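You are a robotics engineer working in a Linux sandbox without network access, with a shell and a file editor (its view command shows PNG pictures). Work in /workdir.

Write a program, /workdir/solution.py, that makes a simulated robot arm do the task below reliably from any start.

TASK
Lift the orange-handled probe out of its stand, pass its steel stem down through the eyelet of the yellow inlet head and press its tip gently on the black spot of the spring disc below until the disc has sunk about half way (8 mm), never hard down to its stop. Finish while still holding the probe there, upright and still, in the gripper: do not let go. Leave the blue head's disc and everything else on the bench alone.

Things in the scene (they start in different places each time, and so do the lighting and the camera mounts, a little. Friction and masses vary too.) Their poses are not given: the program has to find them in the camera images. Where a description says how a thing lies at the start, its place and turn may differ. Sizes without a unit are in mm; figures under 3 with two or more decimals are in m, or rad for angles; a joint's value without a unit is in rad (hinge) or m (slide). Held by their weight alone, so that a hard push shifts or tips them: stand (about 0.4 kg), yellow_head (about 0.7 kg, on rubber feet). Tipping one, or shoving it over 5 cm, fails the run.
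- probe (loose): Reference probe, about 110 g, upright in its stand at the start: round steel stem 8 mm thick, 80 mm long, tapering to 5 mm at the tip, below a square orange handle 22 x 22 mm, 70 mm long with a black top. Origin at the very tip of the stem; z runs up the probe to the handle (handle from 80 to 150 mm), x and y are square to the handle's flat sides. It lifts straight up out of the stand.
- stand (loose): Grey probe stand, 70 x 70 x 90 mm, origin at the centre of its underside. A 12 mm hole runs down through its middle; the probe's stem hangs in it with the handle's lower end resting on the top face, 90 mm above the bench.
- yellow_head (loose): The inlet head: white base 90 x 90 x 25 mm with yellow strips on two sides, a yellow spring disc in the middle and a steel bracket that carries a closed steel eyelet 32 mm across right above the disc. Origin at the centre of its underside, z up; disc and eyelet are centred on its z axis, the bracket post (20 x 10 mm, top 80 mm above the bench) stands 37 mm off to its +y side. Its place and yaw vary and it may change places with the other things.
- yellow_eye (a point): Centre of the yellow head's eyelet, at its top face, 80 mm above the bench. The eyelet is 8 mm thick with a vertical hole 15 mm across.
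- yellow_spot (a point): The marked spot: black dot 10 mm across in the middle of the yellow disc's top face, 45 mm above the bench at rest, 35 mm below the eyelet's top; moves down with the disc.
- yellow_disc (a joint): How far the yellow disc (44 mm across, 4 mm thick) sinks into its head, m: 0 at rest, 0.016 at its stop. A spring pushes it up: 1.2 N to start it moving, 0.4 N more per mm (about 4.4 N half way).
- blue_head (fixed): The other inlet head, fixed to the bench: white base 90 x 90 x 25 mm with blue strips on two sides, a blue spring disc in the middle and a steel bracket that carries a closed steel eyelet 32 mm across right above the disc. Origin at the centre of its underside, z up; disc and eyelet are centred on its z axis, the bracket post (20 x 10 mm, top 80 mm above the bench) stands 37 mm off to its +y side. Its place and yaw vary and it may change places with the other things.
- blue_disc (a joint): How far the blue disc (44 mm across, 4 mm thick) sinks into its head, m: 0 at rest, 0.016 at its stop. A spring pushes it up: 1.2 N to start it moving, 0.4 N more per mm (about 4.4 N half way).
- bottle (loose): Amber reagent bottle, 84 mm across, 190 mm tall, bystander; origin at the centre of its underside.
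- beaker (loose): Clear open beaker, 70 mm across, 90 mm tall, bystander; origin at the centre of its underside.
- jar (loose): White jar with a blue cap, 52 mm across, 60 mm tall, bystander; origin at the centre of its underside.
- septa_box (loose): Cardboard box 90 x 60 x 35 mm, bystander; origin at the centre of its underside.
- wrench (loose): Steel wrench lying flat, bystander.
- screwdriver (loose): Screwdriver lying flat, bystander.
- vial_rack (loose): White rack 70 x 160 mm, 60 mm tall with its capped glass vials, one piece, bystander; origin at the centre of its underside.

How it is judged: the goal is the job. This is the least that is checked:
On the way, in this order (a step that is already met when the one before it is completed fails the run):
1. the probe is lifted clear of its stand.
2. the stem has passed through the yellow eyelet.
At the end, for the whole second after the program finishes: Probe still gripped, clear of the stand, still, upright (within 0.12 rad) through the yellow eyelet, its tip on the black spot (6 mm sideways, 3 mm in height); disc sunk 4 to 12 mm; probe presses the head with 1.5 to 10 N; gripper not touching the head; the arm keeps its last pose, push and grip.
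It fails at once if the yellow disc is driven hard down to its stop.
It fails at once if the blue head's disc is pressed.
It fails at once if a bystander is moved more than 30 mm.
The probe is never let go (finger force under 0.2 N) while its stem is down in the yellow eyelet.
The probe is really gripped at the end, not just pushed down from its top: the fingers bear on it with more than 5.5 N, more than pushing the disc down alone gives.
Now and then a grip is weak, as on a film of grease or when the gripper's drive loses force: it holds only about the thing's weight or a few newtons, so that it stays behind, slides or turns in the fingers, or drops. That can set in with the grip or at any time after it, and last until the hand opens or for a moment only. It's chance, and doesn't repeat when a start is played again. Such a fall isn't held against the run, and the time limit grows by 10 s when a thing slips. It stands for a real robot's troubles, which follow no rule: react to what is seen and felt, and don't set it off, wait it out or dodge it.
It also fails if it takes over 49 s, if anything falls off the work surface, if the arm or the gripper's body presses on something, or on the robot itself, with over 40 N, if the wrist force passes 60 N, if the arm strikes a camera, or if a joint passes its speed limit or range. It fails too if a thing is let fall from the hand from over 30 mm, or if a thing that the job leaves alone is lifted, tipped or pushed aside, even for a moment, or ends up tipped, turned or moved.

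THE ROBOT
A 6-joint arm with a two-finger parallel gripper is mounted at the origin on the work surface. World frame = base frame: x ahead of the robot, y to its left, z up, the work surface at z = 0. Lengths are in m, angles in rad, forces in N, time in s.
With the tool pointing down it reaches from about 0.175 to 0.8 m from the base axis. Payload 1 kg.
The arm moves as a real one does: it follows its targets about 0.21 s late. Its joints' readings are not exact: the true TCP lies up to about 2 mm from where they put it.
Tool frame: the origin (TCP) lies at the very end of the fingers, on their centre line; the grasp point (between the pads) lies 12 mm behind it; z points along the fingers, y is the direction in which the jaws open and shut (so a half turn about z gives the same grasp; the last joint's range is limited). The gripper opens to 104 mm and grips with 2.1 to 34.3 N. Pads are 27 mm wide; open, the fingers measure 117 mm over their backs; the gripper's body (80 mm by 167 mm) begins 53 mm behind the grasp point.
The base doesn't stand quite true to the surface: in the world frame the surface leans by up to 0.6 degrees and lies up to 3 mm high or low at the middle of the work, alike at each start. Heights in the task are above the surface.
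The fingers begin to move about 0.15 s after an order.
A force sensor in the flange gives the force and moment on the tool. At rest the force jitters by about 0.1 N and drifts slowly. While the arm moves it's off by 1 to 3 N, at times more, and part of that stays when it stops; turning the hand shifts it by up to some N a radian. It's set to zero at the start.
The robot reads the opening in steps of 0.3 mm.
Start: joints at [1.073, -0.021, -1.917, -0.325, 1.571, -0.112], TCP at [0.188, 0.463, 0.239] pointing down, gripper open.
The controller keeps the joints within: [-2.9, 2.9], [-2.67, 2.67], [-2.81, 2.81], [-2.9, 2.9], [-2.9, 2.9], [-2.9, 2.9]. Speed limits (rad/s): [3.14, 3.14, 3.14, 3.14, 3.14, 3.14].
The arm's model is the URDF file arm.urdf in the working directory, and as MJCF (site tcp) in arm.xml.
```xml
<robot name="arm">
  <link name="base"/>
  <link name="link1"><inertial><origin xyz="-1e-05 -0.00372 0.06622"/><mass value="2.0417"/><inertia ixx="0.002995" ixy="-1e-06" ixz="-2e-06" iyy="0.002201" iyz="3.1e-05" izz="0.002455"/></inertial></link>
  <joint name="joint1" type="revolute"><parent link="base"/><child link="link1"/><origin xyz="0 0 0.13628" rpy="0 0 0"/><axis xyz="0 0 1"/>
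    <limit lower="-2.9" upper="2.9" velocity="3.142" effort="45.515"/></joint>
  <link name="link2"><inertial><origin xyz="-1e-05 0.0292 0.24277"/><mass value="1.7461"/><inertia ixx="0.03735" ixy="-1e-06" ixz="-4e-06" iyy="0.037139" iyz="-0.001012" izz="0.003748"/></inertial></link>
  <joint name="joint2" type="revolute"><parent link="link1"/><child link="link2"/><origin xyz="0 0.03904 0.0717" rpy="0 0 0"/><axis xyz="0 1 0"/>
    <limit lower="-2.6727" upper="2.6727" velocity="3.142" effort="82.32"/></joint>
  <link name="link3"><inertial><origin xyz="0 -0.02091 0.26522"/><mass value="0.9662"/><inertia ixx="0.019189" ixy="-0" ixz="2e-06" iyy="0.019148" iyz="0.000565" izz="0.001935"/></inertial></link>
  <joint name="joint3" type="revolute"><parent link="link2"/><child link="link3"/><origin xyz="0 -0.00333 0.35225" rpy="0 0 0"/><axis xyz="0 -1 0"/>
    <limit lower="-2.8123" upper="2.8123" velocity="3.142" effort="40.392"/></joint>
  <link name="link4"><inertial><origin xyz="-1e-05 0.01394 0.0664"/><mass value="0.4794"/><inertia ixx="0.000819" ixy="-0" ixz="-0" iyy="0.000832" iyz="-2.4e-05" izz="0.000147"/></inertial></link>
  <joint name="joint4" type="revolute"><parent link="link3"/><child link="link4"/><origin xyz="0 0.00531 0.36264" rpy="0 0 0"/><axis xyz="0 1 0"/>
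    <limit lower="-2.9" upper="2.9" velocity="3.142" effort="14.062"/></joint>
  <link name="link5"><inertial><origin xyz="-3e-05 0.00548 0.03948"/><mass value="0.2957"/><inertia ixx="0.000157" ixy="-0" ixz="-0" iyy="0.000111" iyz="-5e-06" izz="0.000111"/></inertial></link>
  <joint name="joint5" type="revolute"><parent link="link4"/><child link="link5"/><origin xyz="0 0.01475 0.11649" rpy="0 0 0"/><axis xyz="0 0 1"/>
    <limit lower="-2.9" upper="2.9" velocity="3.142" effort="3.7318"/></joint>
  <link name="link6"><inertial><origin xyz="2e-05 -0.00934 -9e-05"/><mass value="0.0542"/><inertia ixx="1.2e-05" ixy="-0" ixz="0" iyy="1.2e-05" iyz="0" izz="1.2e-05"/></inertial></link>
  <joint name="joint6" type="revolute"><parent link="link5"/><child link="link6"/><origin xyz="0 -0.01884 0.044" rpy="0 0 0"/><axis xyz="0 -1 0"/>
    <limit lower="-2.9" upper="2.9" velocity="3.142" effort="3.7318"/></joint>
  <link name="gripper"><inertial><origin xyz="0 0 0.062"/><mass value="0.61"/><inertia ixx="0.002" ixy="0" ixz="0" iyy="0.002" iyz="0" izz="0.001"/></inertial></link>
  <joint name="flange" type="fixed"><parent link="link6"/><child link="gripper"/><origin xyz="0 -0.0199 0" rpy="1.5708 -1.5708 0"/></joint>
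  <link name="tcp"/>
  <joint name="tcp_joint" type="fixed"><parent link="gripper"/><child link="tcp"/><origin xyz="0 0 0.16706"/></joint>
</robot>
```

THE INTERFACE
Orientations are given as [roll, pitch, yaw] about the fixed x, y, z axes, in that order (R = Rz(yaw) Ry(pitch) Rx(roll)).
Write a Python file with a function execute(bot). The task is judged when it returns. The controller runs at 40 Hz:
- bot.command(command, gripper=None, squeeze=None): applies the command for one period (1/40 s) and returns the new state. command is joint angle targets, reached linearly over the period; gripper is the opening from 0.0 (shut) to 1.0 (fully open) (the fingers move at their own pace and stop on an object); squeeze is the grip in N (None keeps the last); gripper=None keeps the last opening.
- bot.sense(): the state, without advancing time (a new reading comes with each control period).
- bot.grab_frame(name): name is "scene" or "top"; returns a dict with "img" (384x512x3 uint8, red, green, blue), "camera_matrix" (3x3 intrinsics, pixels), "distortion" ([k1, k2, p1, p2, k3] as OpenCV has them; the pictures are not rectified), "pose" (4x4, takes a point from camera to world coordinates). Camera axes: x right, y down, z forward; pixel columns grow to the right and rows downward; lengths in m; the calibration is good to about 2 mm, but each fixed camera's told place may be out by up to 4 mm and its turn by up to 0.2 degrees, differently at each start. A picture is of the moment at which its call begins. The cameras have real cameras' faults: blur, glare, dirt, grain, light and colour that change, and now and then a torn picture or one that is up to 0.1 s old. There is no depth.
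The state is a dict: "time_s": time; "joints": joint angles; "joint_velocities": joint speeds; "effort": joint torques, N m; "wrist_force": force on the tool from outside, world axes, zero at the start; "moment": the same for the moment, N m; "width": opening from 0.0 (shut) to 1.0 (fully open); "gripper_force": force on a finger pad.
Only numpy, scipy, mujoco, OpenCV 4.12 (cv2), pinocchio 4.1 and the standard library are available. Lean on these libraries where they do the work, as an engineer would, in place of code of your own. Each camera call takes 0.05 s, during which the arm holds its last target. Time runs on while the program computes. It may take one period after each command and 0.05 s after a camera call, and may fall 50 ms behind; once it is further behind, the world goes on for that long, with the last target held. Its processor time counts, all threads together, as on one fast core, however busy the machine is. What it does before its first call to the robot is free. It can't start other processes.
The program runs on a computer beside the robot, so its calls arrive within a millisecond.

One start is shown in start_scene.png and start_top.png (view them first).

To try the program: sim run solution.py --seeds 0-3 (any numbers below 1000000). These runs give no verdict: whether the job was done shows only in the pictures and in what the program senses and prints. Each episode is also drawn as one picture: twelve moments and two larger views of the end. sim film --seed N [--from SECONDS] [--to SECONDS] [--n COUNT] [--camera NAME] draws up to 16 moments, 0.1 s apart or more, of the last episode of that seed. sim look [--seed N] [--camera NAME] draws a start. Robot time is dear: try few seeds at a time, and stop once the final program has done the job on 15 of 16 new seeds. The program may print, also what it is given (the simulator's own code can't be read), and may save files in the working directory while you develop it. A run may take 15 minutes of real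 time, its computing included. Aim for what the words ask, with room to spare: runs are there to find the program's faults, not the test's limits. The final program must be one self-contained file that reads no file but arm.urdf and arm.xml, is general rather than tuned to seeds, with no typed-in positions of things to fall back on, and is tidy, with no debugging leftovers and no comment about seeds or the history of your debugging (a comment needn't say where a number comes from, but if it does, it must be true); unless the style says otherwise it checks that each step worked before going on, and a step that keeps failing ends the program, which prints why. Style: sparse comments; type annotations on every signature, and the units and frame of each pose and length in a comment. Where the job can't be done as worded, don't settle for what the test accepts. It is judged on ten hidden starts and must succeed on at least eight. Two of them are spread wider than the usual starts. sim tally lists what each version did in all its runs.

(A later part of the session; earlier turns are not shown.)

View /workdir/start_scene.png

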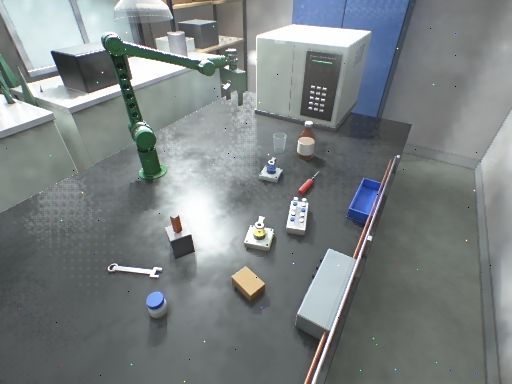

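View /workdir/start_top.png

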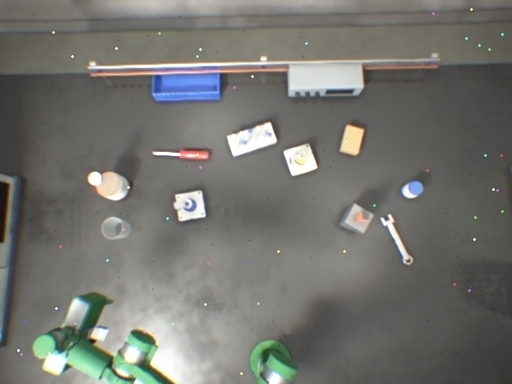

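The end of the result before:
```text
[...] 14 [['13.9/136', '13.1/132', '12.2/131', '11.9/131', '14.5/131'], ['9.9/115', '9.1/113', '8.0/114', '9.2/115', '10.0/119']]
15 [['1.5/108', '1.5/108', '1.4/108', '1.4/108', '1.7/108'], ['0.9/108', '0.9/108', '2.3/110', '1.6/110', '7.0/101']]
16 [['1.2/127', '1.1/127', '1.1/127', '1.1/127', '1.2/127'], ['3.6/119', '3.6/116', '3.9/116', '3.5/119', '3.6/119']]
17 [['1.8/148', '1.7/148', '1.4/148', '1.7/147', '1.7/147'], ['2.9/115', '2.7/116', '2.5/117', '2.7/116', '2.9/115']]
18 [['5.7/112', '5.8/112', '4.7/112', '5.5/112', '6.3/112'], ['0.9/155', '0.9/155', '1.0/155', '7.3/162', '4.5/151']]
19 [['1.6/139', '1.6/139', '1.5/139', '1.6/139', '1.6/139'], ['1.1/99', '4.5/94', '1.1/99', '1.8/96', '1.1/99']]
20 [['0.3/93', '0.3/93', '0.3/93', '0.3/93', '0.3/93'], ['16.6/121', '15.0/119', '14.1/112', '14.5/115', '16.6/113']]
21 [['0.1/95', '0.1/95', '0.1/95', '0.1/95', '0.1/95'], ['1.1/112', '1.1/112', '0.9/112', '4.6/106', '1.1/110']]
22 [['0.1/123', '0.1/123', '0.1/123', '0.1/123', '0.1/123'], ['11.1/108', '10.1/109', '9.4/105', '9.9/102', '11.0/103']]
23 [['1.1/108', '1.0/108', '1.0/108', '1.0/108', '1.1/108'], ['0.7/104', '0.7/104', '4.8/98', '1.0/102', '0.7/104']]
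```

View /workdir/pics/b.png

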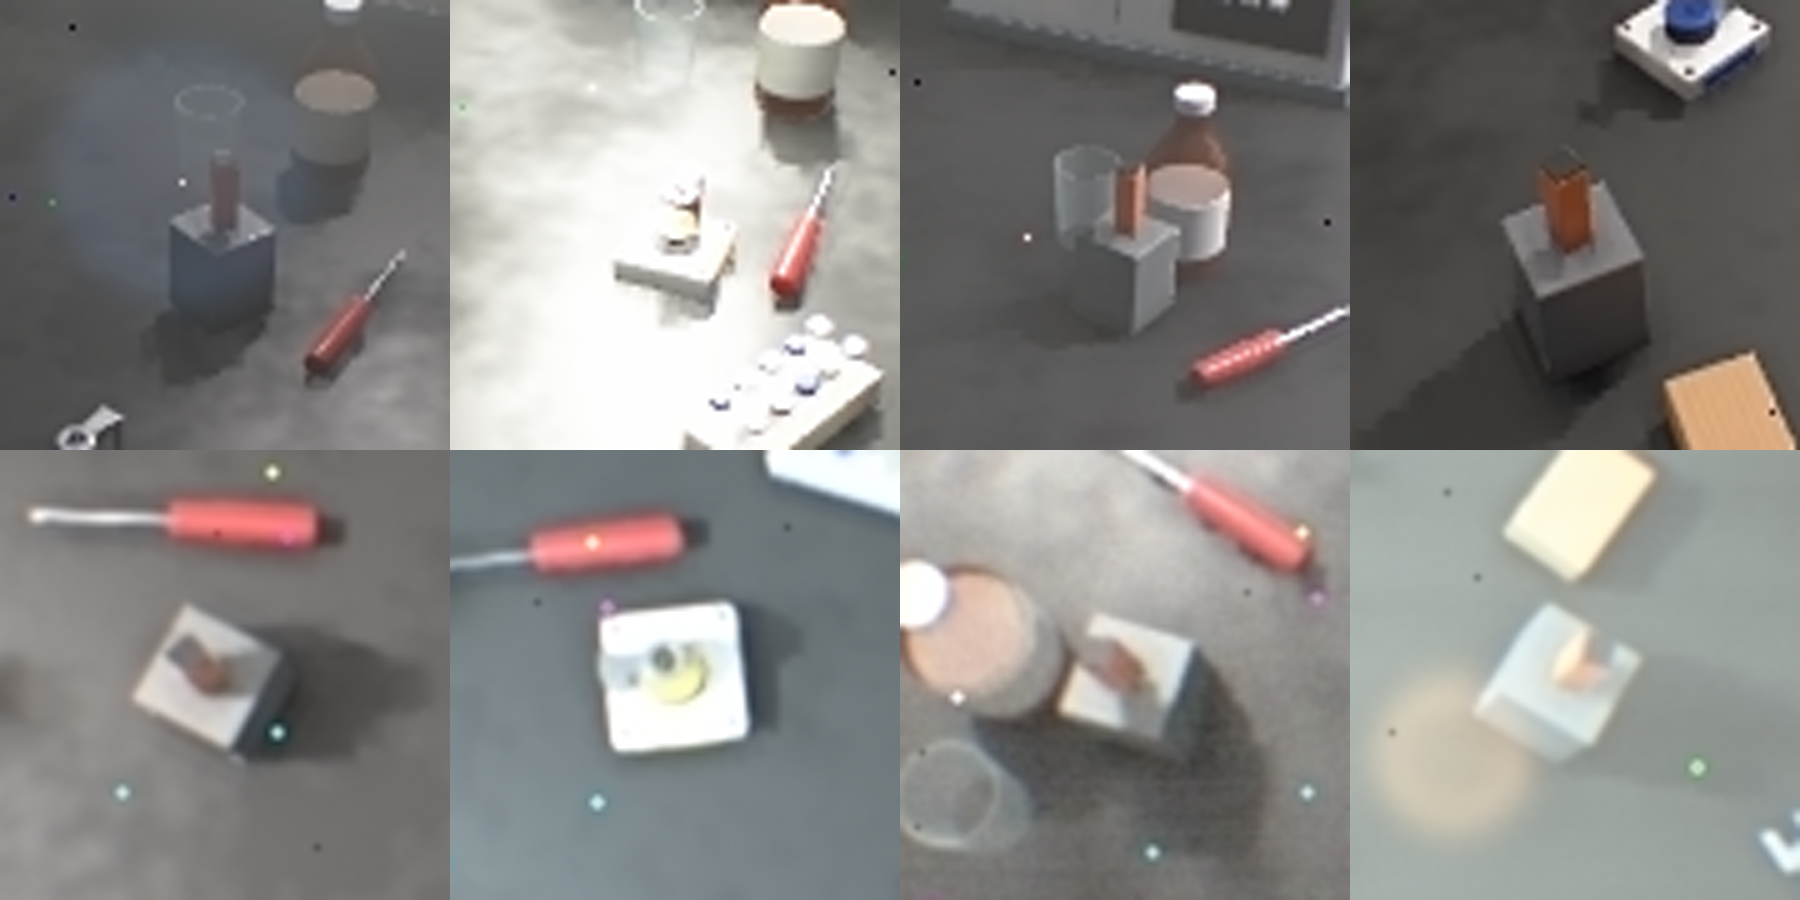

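```bash
cd /workdir; cat > dev/a_vision.py <<'E'
"""Take the probe from its stand, thread it through the yellow eyelet and press the disc half way.

Lengths are in m, angles in rad, forces in N and times in s. Points and poses (4x4, body to
world) are in the world frame unless a comment says otherwise.
"""
from __future__ import annotations

from collections.abc import Callable, Sequence
from dataclasses import dataclass
from typing import Any

import cv2
import mujoco
import numpy as np
from scipy import ndimage
from scipy.spatial.transform import Rotation

Array = np.ndarray
Face = tuple[str, Array, Array]  # colour group, corners (m, body frame), outward normal

# Heights above the bench, m.
BASE_TOP = 0.025
DISC_TOP = 0.045
EYE_TOP = 0.080
STAND_TOP = 0.090
BOTTLE_TOP = 0.190
# Probe, m: the stem and the top of the handle are measured from the tip.
STEM = 0.080
PROBE_LENGTH = 0.150
HANDLE_WIDTH = 0.022
# Spring disc.
PRELOAD = 1.2  # N
SPRING_RATE = 400.0  # N/m
PRESS_DEPTH = 0.008  # m

UP = np.array([0.0, 0.0, 1.0])
CELL = 0.004  # m, pitch of the search grid
GRID = np.dstack(np.meshgrid(np.arange(0.1, 0.82, CELL), np.arange(-0.64, 0.64, CELL),
                             indexing="ij"))  # world xy, m
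SUBPIXELS = 4
BLUR = {"scene": 0.45, "top": 0.75}  # px


class Failure(Exception):
    """The job cannot go on."""


# ---------------------------------------------------------------- pictures

@dataclass
class View:
    img: Array
    matrix: Array
    distortion: Array
    pose: Array  # camera to world, m
    blur: float  # px

    def project(self, points: Array) -> Array:
        """Pixels of world points (m)."""
        local = (points - self.pose[:3, 3]) @ self.pose[:3, :3]
        xy = local[..., :2] / local[..., 2:]
        r2 = (xy * xy).sum(-1, keepdims=True)
        k1, k2, _, _, k3 = self.distortion
        scale = 1 + r2 * (k1 + r2 * (k2 + r2 * k3))
        return xy * scale * self.matrix.diagonal()[:2] + self.matrix[:2, 2]

    def on_plane(self, channel: Array, height: float) -> Array:
        """A picture resampled on GRID at a world height (m)."""
        pixels = self.project(np.dstack([GRID, np.full(GRID.shape[:2], height)]))
        return cv2.remap(channel, pixels.astype(np.float32), None, cv2.INTER_LINEAR,
                         borderMode=cv2.BORDER_REPLICATE)

    def balanced(self) -> Sequence[Array]:
        """Red, green and blue without hot pixels or colour cast."""
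        cast = np.median(self.img[::4, ::4], axis=(0, 1)) + 1
        return cv2.split(cv2.medianBlur(self.img, 3) * (cast.mean() / cast))

    def sideways(self, xy: Array) -> Array:
        """Level unit vector (world) square to the line of sight to xy (m)."""
        x, y = xy[:2] - self.pose[:2, 3]
        return np.array([y, -x, 0.0]) / np.hypot(x, y)


def look(bot: Any, name: str, count: int) -> View:
    """Trimmed mean of several frames, which drops torn ones."""
    frames = [bot.grab_frame(name) for _ in range(count)]
    stack = np.sort(np.array([f["img"] for f in frames]), axis=0)[1:-1]
    last = frames[-1]
    return View(stack.mean(0, dtype=np.float32), last["camera_matrix"], last["distortion"],
                last["pose"], BLUR[name])


# ---------------------------------------------------------------- coarse search

def ring_mean(chart: Array, inner: float, outer: float) -> Array:
    """Mean of a GRID chart between two radii (m) round every cell."""
    n = int(outer / CELL)
    radius = np.hypot(*np.mgrid[-n:n + 1, -n:n + 1]) * CELL
    kernel = ((radius >= inner) & (radius <= outer)).astype(np.float32)
    return cv2.filter2D(chart, -1, kernel / kernel.sum())


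def squareness(view: View, height: float, side: float) -> Array:
    """Evidence, 0 to 1, for a level square (height and side in m) centred on every GRID cell."""
    shade = cv2.GaussianBlur(view.on_plane(np.log(view.img.mean(2) + 20), height), (0, 0), 0.8)
    dx, dy = np.gradient(shade)
    half = side / 2 / CELL
    i, j = np.mgrid[-int(half):int(half) + 1, -int(half):int(half) + 1]
    sides = []
    for angle in np.arange(18) * np.pi / 18:
        c, s = float(np.cos(angle)), float(np.sin(angle))
        line = np.clip(1 - np.abs(c * i + s * j), 0, 1) * (np.abs(c * j - s * i) < 0.8 * half)
        edge = np.abs(cv2.filter2D(c * dx + s * dy, -1, line / line.sum()))
        edge /= edge + 0.03
        sides.append([cv2.warpAffine(edge, np.array([[1, 0, s * d], [0, 1, c * d]]),
                                     edge.shape[::-1]) for d in (half, -half)])
    four = np.concatenate([sides[:9], sides[9:]], axis=1)
    return (four.mean(1) + four.min(1)).max(0) / 2


def widen(chart: Array) -> Array:
    """Allow for the two cameras' disagreement."""
    return cv2.dilate(chart, np.ones((5, 5), np.uint8))


def thin_red(view: View) -> Array:
    """Redness of things no wider than the handle."""
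    r, g, b = view.balanced()
    return cv2.morphologyEx((r - (g + b) / 2) / (r + 40), cv2.MORPH_TOPHAT,
                            np.ones((1, 15), np.uint8))


def stand_chart(scene: View, top: View) -> Array:
    red = thin_red(scene)
    column = np.min([scene.on_plane(red, z) for z in (0.105, 0.118, 0.131, 0.144)], axis=0)
    outline = squareness(top, STAND_TOP, 0.07) * widen(squareness(scene, STAND_TOP, 0.07))
    return np.tanh(widen(cv2.GaussianBlur(column, (0, 0), 1)) / 0.12) * outline ** 1.5


def head_chart(scene: View, top: View) -> Array:
    yellow, white = 0.0, 0.0
    for view in (scene, top):
        r, g, b = view.balanced()
        hue = (np.minimum(g, 1.5 * g - 0.5 * r) - b) / (g + 30)
        yellow += widen(ring_mean(view.on_plane(hue, DISC_TOP), 0, 0.02)
                        - np.abs(ring_mean(view.on_plane(hue, BASE_TOP), 0.03, 0.042)))
        shade = view.on_plane(np.log(b + 20), BASE_TOP)
        white += np.clip(ring_mean(shade, 0.03, 0.042) - ring_mean(shade, 0.064, 0.076), 0, 0.4)
    return np.tanh(yellow / 0.2) * white * squareness(top, BASE_TOP, 0.09) ** 2


def bottle_places(scene: View, top: View) -> Array:
    """Every world xy (m) where the bottle could be: a bright cap over an amber shoulder."""
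    r, g, b = scene.balanced()
    amber = ring_mean(scene.on_plane((r - b) / (r + 40), 0.14), 0, 0.012) > 0.05
    caps = [widen(v.on_plane(v.img[..., 1], BOTTLE_TOP - 0.004)) > 1.15 * np.median(v.img[..., 1])
            for v in (scene, top)]
    return GRID[amber & caps[0] & caps[1]]


def best_cell(chart: Array, least: float, what: str) -> Array:
    """World xy (m) of a chart's peak."""
    if chart.max() < least:
        raise Failure(f"cannot see the {what}")
    return GRID[np.unravel_index(chart.argmax(), chart.shape)]


# ---------------------------------------------------------------- shape models

class Solid:
    """Faces in drawing order, body frame, m."""

    def __init__(self, faces: list[Face]) -> None:
        self.groups = [face[0] for face in faces]
        self.points = np.vstack([face[1] for face in faces])
        self.normals = np.array([face[2] for face in faces])
        self.bounds = np.cumsum([0] + [len(face[1]) for face in faces])


Parts = list[tuple[Solid, Array]]  # solids and their poses, back to front
Model = Callable[[Array, View], Parts]


def rectangle(width: float, depth: float, y: float = 0.0) -> Array:
    """Outline centred on (0, y), body frame, m."""
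    return np.array([[-1, -1], [1, -1], [1, 1], [-1, 1]]) * [width / 2, depth / 2] + [0, y]


def circle(radius: float, corners: int = 12) -> Array:
    """Outline centred on the origin, body frame, m."""
    angles = np.arange(corners) * 2 * np.pi / corners
    return 1.02 * radius * np.column_stack([np.cos(angles), np.sin(angles)])


def lid(group: str, outline: Array, z: float) -> Face:
    """Upward face at z, body frame, m."""
    return group, np.column_stack([outline, np.full(len(outline), z)]), UP


def prism(group: str, outline: Array, low: float, high: float, top: str = "") -> list[Face]:
    """Outline extruded from z = low to high, body frame, m. A box has a colour for each wall."""
    walls = [(f"{group} {i if len(outline) == 4 else 'wall'}",
              np.array([[*a, low], [*b, low], [*b, high], [*a, high]]),
              np.array([b[1] - a[1], a[0] - b[0], 0.0]))
             for i, (a, b) in enumerate(zip(outline, np.roll(outline, -1, axis=0)))]
    return walls + [lid(top or group, outline, high)]


BASE = Solid(prism("base", rectangle(0.09, 0.09), 0, BASE_TOP)
             + [lid("screw", circle(0.0035, 6) + at, BASE_TOP) for at in rectangle(0.072, 0.072)])
DISC = Solid(prism("collar", circle(0.021), BASE_TOP, 0.041)
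             + prism("disc", circle(0.022), 0.041, DISC_TOP)
             + [lid("spot", circle(0.005, 8), DISC_TOP)])
POST = Solid(prism("post", rectangle(0.02, 0.01, 0.037), BASE_TOP, EYE_TOP, top="arm"))
EYELET = Solid(prism("arm", rectangle(0.014, 0.02, 0.022), 0.072, EYE_TOP)
               + prism("eyelet", circle(0.016), 0.072, EYE_TOP)
               + [lid("hole", circle(0.0075, 8), EYE_TOP)])
STAND = Solid(prism("stand", rectangle(0.07, 0.07), 0, STAND_TOP))
HANDLE = Solid(prism("handle", rectangle(HANDLE_WIDTH, HANDLE_WIDTH), STEM, PROBE_LENGTH, "cap"))
SHAFT = Solid(prism("stem", circle(0.0035, 6), 0, STEM))
FINGER = Solid(prism("finger", rectangle(0.027, 0.0065), 0, 0.065))
PALM = Solid(prism("palm", rectangle(0.06, 0.167), 0.065, 0.13))


def upright(position: Sequence[float], yaw: float) -> Array:
    """Pose of a body at a world position (m), turned about the vertical (rad)."""
    c, s = np.cos(yaw), np.sin(yaw)
    x, y, z = position
    return np.array([[c, -s, 0, x], [s, c, 0, y], [0, 0, 1, z], [0, 0, 0, 1.0]])


def head_model(params: Array, view: View) -> Parts:
    """params: world x, y (m) and yaw (rad)."""
    pose = upright((params[0], params[1], 0), params[2])
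    post_behind = (view.pose[:3, 3] - pose[:3, 3]) @ pose[:3, 1] < 0.037
    return [(s, pose) for s in (BASE, *((POST, DISC) if post_behind else (DISC, POST)), EYELET)]


def stand_model(params: Array, view: View) -> Parts:
    """params: world x, y (m), the stand's yaw and the probe's yaw (rad)."""
    x, y, stand_yaw, probe_yaw = params
    return [(STAND, upright((x, y, 0), stand_yaw)),
            (HANDLE, upright((x, y, STAND_TOP - STEM), probe_yaw))]


# ---------------------------------------------------------------- model fitting

class Matcher:
    """Compares a drawn model with a picture; the colours of faces and background are free."""

    def __init__(self, view: View, model: Model, params: Array, margin: int = 4,
                 focus: Sequence[Solid] = ()) -> None:
        self.view, self.model = view, model
        parts = model(params, view)
        self.groups = sorted({group for solid, _ in parts for group in solid.groups})
        self.labels = {s: [self.groups.index(g) + 1 for g in s.groups] for s, _ in parts}
        outlines = [view.project(s.points @ pose[:3, :3].T + pose[:3, 3])
                    for s, pose in parts if not focus or s in focus]
        self.corner = np.floor(np.vstack(outlines).min(0)) - margin - 2
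        width, height = (np.vstack(outlines).max(0) + margin + 4 - self.corner).astype(int).tolist()
        outside = np.ones((height, width), np.uint8)
        for outline in outlines:
            cv2.fillConvexPoly(outside, cv2.convexHull(np.int32(outline - self.corner + 0.5)), 0)
        self.mask = ndimage.distance_transform_edt(outside) <= margin
        centre = self.corner + [(width - 1) / 2, (height - 1) / 2]
        self.seen = cv2.getRectSubPix(view.img, (width, height), centre)[self.mask].astype(float)
        rows, cols = np.mgrid[:height * SUBPIXELS, :width * SUBPIXELS] // SUBPIXELS
        self.bins = (rows * width + cols) * (len(self.groups) + 1)
        rows, cols = np.nonzero(self.mask)
        bearing = np.arctan2((rows - rows.mean()) / height, (cols - cols.mean()) / width)
        self.sectors = np.clip(
            1 - np.abs((bearing[:, None] * 4 / np.pi - np.arange(8) + 4) % 8 - 4), 0, 1)
        self.weight = np.ones((len(rows), 1))
        self.colours: dict[str, Array] = {}

    def coverage(self, params: Array) -> Array:
        """Share of each compared pixel taken by the background and by each colour group."""
        canvas = np.zeros(self.bins.shape, np.uint8)
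        for solid, pose in self.model(params, self.view):
            points = solid.points @ pose[:3, :3].T + pose[:3, 3]
            pixels = (self.view.project(points) - self.corner + 0.5) * SUBPIXELS - 0.5
            pixels = np.int32(pixels * 16 + 0.5)
            sight = self.view.pose[:3, 3] - points[solid.bounds[:-1]]
            for i in np.flatnonzero((sight * (solid.normals @ pose[:3, :3].T)).sum(1) > 0):
                cv2.fillConvexPoly(canvas, pixels[solid.bounds[i]:solid.bounds[i + 1]],
                                   self.labels[solid][i], cv2.LINE_8, 4)
        shape = (*self.mask.shape, len(self.groups) + 1)
        counts = np.bincount((self.bins + canvas).ravel(), minlength=np.prod(shape))
        shares = counts.reshape(shape).astype(np.float32) / SUBPIXELS ** 2
        return cv2.GaussianBlur(shares, (0, 0), self.view.blur)[self.mask]

    def error(self, params: Array) -> Array:
        shares = self.coverage(params)
        design = np.hstack([shares[:, 1:], shares[:, :1] * self.sectors])
        weighted = design * self.weight ** 2
        mean = self.seen.mean(0)
        colours = mean + np.linalg.solve(weighted.T @ design + 0.02 * np.eye(design.shape[1]),
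                                         weighted.T @ (self.seen - mean))
        self.colours = dict(zip(self.groups, colours))
        return self.seen - design @ colours

    def cost(self, params: Array) -> float:
        return float(np.log(np.linalg.norm(self.error(params), axis=1).mean()))

    def refine(self, params: Array, steps: Sequence[float], rounds: int = 6) -> Array:
        """Reweighted Gauss-Newton; steps are the difference steps, 0 for a fixed parameter."""
        moves = np.diag(steps)[np.nonzero(steps)]
        for _ in range(rounds):
            error = self.error(params)
            size = np.linalg.norm(error, axis=1, keepdims=True)
            self.weight = 1 / np.hypot(1, size / (2.5 * np.median(size) + 1))
            slope = np.array([((self.error(params + m) - self.error(params - m))
                               * self.weight).ravel() / 2 for m in moves])
            normal = slope @ slope.T
            normal += (1e-3 * np.trace(normal) + 1e-6) * np.eye(len(moves))
            change = np.clip(np.linalg.solve(normal, -slope @ (error * self.weight).ravel()), -3, 3)
            if np.abs(change).max() < 0.05:
                break
            params = min((params + k * change @ moves for k in (0, 0.5, 1, 2)), key=self.cost)
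        return params


def scan(matchers: Sequence[Matcher], fits: Array, index: int, offsets: Array) -> Array:
    """Move one parameter of every matcher's fit by the offset that suits them best together."""
    trials = [fits + offset * np.eye(fits.shape[1])[index] for offset in offsets]
    return min(trials, key=lambda trial: sum(m.cost(p) for m, p in zip(matchers, trial)))


def fit_square_thing(views: Sequence[View], model: Model, start: Array) -> Array:
    """One row of parameters for each view; they begin with world x, y (m) and yaw (rad)."""
    fits = np.tile(start, (len(views), 1))
    matchers = [Matcher(view, model, start, margin=6) for view in views]
    turns = np.arange(-4, 5) * np.pi / 18
    for reach in (0.005, 0.003):
        fits = scan(matchers, fits, 2, turns)
        for axis in (0, 1):
            fits = scan(matchers, fits, axis, np.arange(-3, 4) * reach)
    if model is head_model:
        fits = scan(matchers, fits, 2, np.arange(4) * np.pi / 2)
    steps = [0.001, 0.001, 0.03, 0.0][:len(start)]
    for i, view in enumerate(views):
        fits[i] = matchers[i].refine(fits[i], np.multiply(steps, 2), rounds=3)
        fits[i] = Matcher(view, model, fits[i], margin=3).refine(fits[i], steps)
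    return fits


@dataclass
class Site:
    """Where a thing stands: world xy, m."""
    xy: Array
    in_scene: Array  # as the scene camera alone has it

    @staticmethod
    def from_fits(fits: Array, what: str) -> Site:
        if np.linalg.norm(fits[0, :2] - fits[1, :2]) > 0.025:
            raise Failure(f"the cameras disagree about the {what}")
        return Site(fits[:, :2].mean(0), fits[0, :2])


def find_head(scene: View, top: View) -> Site:
    xy = best_cell(head_chart(scene, top), 0.01, "yellow head")
    fits = fit_square_thing((scene, top), head_model, np.array([*xy, 0.0]))
    return Site.from_fits(fits, "yellow head")


def find_probe(scene: View, top: View) -> tuple[Site, Array]:
    """The probe's place in its stand, and the cost of each yaw in HANDLE_YAWS."""
    xy = best_cell(stand_chart(scene, top), 0.03, "probe in its stand")
    fits = fit_square_thing((scene, top), stand_model, np.array([*xy, 0.0, 0.0]))
    costs = np.zeros(len(HANDLE_YAWS))
    for view, fit in zip((scene, top), fits):
        matcher = Matcher(view, stand_model, fit, margin=2, focus=[HANDLE])
        for i, yaw in enumerate(HANDLE_YAWS):
            costs[i] += matcher.cost(matcher.refine(np.r_[fit[:3], yaw], [0.001, 0.001, 0, 0], 1))
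    return Site.from_fits(fits, "stand"), costs


HANDLE_YAWS = np.arange(12) * np.pi / 24
E
cat > dev/t4.py <<'E'
import os;os.environ['OPENBLAS_NUM_THREADS']='1'
import pickle,glob,time,sys
from a_vision import *
cv2.setNumThreads(1)
np.set_printoptions(precision=3,suppress=True,linewidth=220)
class B:
    def __init__(s,fr):s.fr={k:list(v) for k,v in fr.items()}
    def grab_frame(s,n):return s.fr[n].pop(0)
def two(c):
    i=np.unravel_index(c.argmax(),c.shape);return GRID[i],np.array([c.max(),c[np.linalg.norm(GRID-GRID[i],axis=2)>.05].max()])
def show(m,p,k=4,size=52):
    e=m.error(p);out=[]
    for v in (m.seen,m.seen-e):
        im=np.zeros((*m.mask.shape,3));im[m.mask]=v
        c=np.zeros((size,size,3));h,w=np.minimum(size,m.mask.shape);c[:h,:w]=im[:h,:w]
        out.append(cv2.resize(np.clip(c,0,255).astype(np.uint8),None,fx=k,fy=k,interpolation=cv2.INTER_CUBIC))
    return np.hstack(out)
if __name__=='__main__':
  rows=[];bs=[];D=[]
  for f in sorted(glob.glob('data/s??.pkl')):
    b=B(pickle.load(open(f,'rb')));t=time.process_time()
    V=sc,tp=look(b,'scene',5),look(b,'top',5)
    h,hs=two(head_chart(sc,tp));s,ss=two(stand_chart(sc,tp));t1=time.process_time()
    H=fit_square_thing(V,head_model,np.r_[h,0]);S=fit_square_thing(V,stand_model,np.r_[s,0,0]);t2=time.process_time()
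    ys=[]
    for view,fit in zip(V,S):
        m=Matcher(view,stand_model,fit,margin=2,focus=[HANDLE])
        ys.append([m.cost(m.refine(np.r_[fit[:3],y],[.001,.001,0,0],1)) for y in HANDLE_YAWS])
    ys=np.array(ys);S[:,3]=HANDLE_YAWS[ys.sum(0).argmin()]
    D.append(np.r_[(H[0]-H[1])[:2],(S[0]-S[1])[:2]]*1e3)
    print(f[6:8],'%.2f %.2f %.2f'%(t1-t,t2-t1,time.process_time()-t2),hs,ss,'H',H[1],D[-1][:2].round(1),'S',S[1,:2],D[-1][2:].round(1),np.degrees(HANDLE_YAWS[np.r_[ys.argmin(1),ys.sum(0).argmin()]]),np.ptp(ys,axis=1))
    rows.append(np.hstack([show(Matcher(v,mo,p),p) for mo,F in((head_model,H),(stand_model,S)) for v,p in zip(V,F)]))
    im=tp.img.astype(np.uint8).copy();bp=bottle_places(sc,tp)
    for u in tp.project(np.c_[bp,np.full(len(bp),.186)]).astype(int):cv2.circle(im,tuple(u.tolist()),0,(255,0,255))
    bs.append(im[80:300,60:440])
  for i in range(3):cv2.imwrite(f'pics/fit{i}.png',np.vstack(rows[8*i:8*i+8])[...,::-1])
  cv2.imwrite('pics/b.png',np.vstack([np.hstack(bs[i:i+4]) for i in range(0,24,4)])[...,::-1])
  D=np.array(D);print(D.mean(0),D.std(0),(D[:,:2]-D[:,2:]).std(0))
E
python3 dev/t4.py
```

View /workdir/pics/b.png

View /workdir/pics/fit2.png

```text
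00 1.35 0.67 0.10 [0.492 0.095] [0.315 0.05 ] H [0.492 0.028 0.274] [-7.8  1.5] S [0.596 0.201] [-6.1  3.5] [15.  75.   7.5] [0.409 0.257]
01 1.28 0.65 0.11 [0.472 0.102] [0.43  0.103] H [ 0.588  0.317 -0.102] [ 2.4 -9.5] S [0.537 0.069] [ 4.3 -8.9] [0.  7.5 0. ] [0.967 0.446]
02 1.24 0.61 0.15 [0.527 0.079] [0.359 0.091] H [ 0.568  0.086 -0.534] [-5.   0.6] S [ 0.528 -0.294] [-3.9  1.7] [22.5  7.5 15. ] [0.214 0.374]
03 1.36 0.56 0.11 [0.359 0.049] [0.471 0.12 ] H [ 0.475  0.32  -0.404] [ 1.2 -7.9] S [ 0.459 -0.093] [ 2.5 -0.1] [22.5 82.5 82.5] [0.171 0.475]
04 1.21 0.73 0.12 [0.49  0.037] [0.466 0.089] H [ 0.484 -0.041 -0.393] [-0.1  1. ] S [ 0.51  -0.206] [1.8 1.7] [15.   0.   7.5] [0.395 0.609]
05 1.27 0.67 0.15 [0.507 0.124] [0.455 0.111] H [ 0.498 -0.128 -0.542] [ 0.8 -3.5] S [0.557 0.21 ] [ 0.6 -2.3] [67.5 60.  60. ] [0.403 0.396]
06 1.42 0.59 0.11 [0.57  0.092] [0.441 0.092] H [ 0.585 -0.379 -0.204] [1.4 2.6] S [0.396 0.276] [ 3.7 -0.8] [37.5 82.5 37.5] [0.622 0.164]
07 1.40 0.57 0.10 [0.434 0.072] [0.366 0.112] H [0.41  0.109 0.383] [1.8 0.8] S [0.615 0.228] [3.7 2. ] [15.  37.5 15. ] [0.64  0.236]
08 1.23 0.85 0.18 [0.393 0.085] [0.334 0.23 ] H [ 0.363  0.289 -0.148] [ 11.9 -10.9] S [ 0.47  -0.221] [ 9.2 -1.8] [60.  0.  0.] [0.192 0.472]
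09 1.45 0.65 0.11 [0.385 0.112] [0.46  0.034] H [ 0.461 -0.078  0.491] [-7.2 -0.7] S [0.378 0.324] [-7.6  1.7] [30. 75. 30.] [0.335 0.229]
10 1.44 0.88 0.18 [0.496 0.078] [0.45  0.119] H [ 0.599 -0.044  0.406] [1.5 3.4] S [0.4   0.241] [3.3 1. ] [30.  0. 30.] [0.345 0.238]
11 1.43 0.94 0.18 [0.191 0.043] [0.307 0.065] H [ 0.434  0.166 -0.452] [ 2.7 -7.4] S [ 0.577 -0.275] [ 1.8 -2.9] [60.  75.  67.5] [0.258 0.519]
12 1.26 0.84 0.19 [0.502 0.143] [0.417 0.115] H [ 0.577  0.037 -0.479] [ 2.8 -7.8] S [0.637 0.247] [ 4.3 -8.1] [67.5 52.5 60. ] [0.587 0.15 ]
13 1.31 0.61 0.18 [0.565 0.116] [0.418 0.117] H [ 0.575 -0.065 -0.594] [-2.7 -3.5] S [0.487 0.318] [ 0.6 -5.6] [75. 75. 75.] [0.327 0.4  ]
14 1.37 0.80 0.12 [0.324 0.088] [0.52  0.283] H [0.561 0.347 0.271] [ 1.1 -1.6] S [ 0.435 -0.057] [ 1.4 -1.5] [37.5 37.5 37.5] [0.526 0.246]
15 1.41 0.72 0.13 [0.41  0.092] [0.487 0.088] H [ 0.58   0.289 -0.199] [ 1.5 -1.9] S [ 0.605 -0.218] [ 2.8 -3.7] [45.  52.5 52.5] [0.384 0.261]
16 1.41 0.75 0.11 [0.548 0.113] [0.232 0.192] H [ 0.507 -0.09   0.424] [5.4 2.2] S [0.569 0.345] [6.8 3.8] [ 7.5 75.  82.5] [0.474 0.139]
17 1.37 0.70 0.11 [0.138 0.115] [0.273 0.179] H [ 0.685 -0.324  2.251] [-2.3  5.3] S [ 0.541 -0.238] [ 7.5 -6.7] [22.5  0.   0. ] [0.138 0.318]
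18 1.25 0.57 0.11 [0.194 0.087] [0.439 0.081] H [0.605 0.334 0.1  ] [4.1 1.1] S [ 0.401 -0.182] [ 8.  -4.6] [82.5 75.  82.5] [0.41 0.19]
19 1.31 0.49 0.10 [0.484 0.058] [0.522 0.121] H [0.403 0.201 0.053] [-1.8 -4.2] S [0.482 0.024] [-2.8 -2.9] [45.  52.5 45. ] [0.187 0.295]
20 1.36 0.90 0.20 [0.481 0.119] [0.26  0.169] H [0.624 0.188 0.589] [ 1.6 -3.9] S [ 0.43  -0.384] [4.3 1.9] [30.  22.5 30. ] [0.51  0.283]
21 1.25 0.67 0.10 [0.517 0.057] [0.235 0.127] H [ 0.415 -0.368 -0.463] [-3.5 -3.8] S [0.569 0.242] [-4.   1.6] [22.5 52.5 37.5] [0.376 0.305]
22 1.23 0.59 0.10 [0.468 0.089] [0.329 0.095] H [ 0.464 -0.267  0.396] [1.2 2.3] S [0.502 0.378] [-0.7  1.6] [15.   0.   7.5] [0.316 0.602]
23 1.23 0.63 0.12 [0.384 0.046] [0.446 0.13 ] H [ 0.666 -0.017 -0.345] [-1.2  3.7] S [ 0.506 -0.296] [1.  3.7] [60.  67.5 60. ] [0.359 0.205]
[ 0.404 -1.77   1.77  -1.07 ] [4.019 4.403 4.237 3.652] [2.369 4.267]
```

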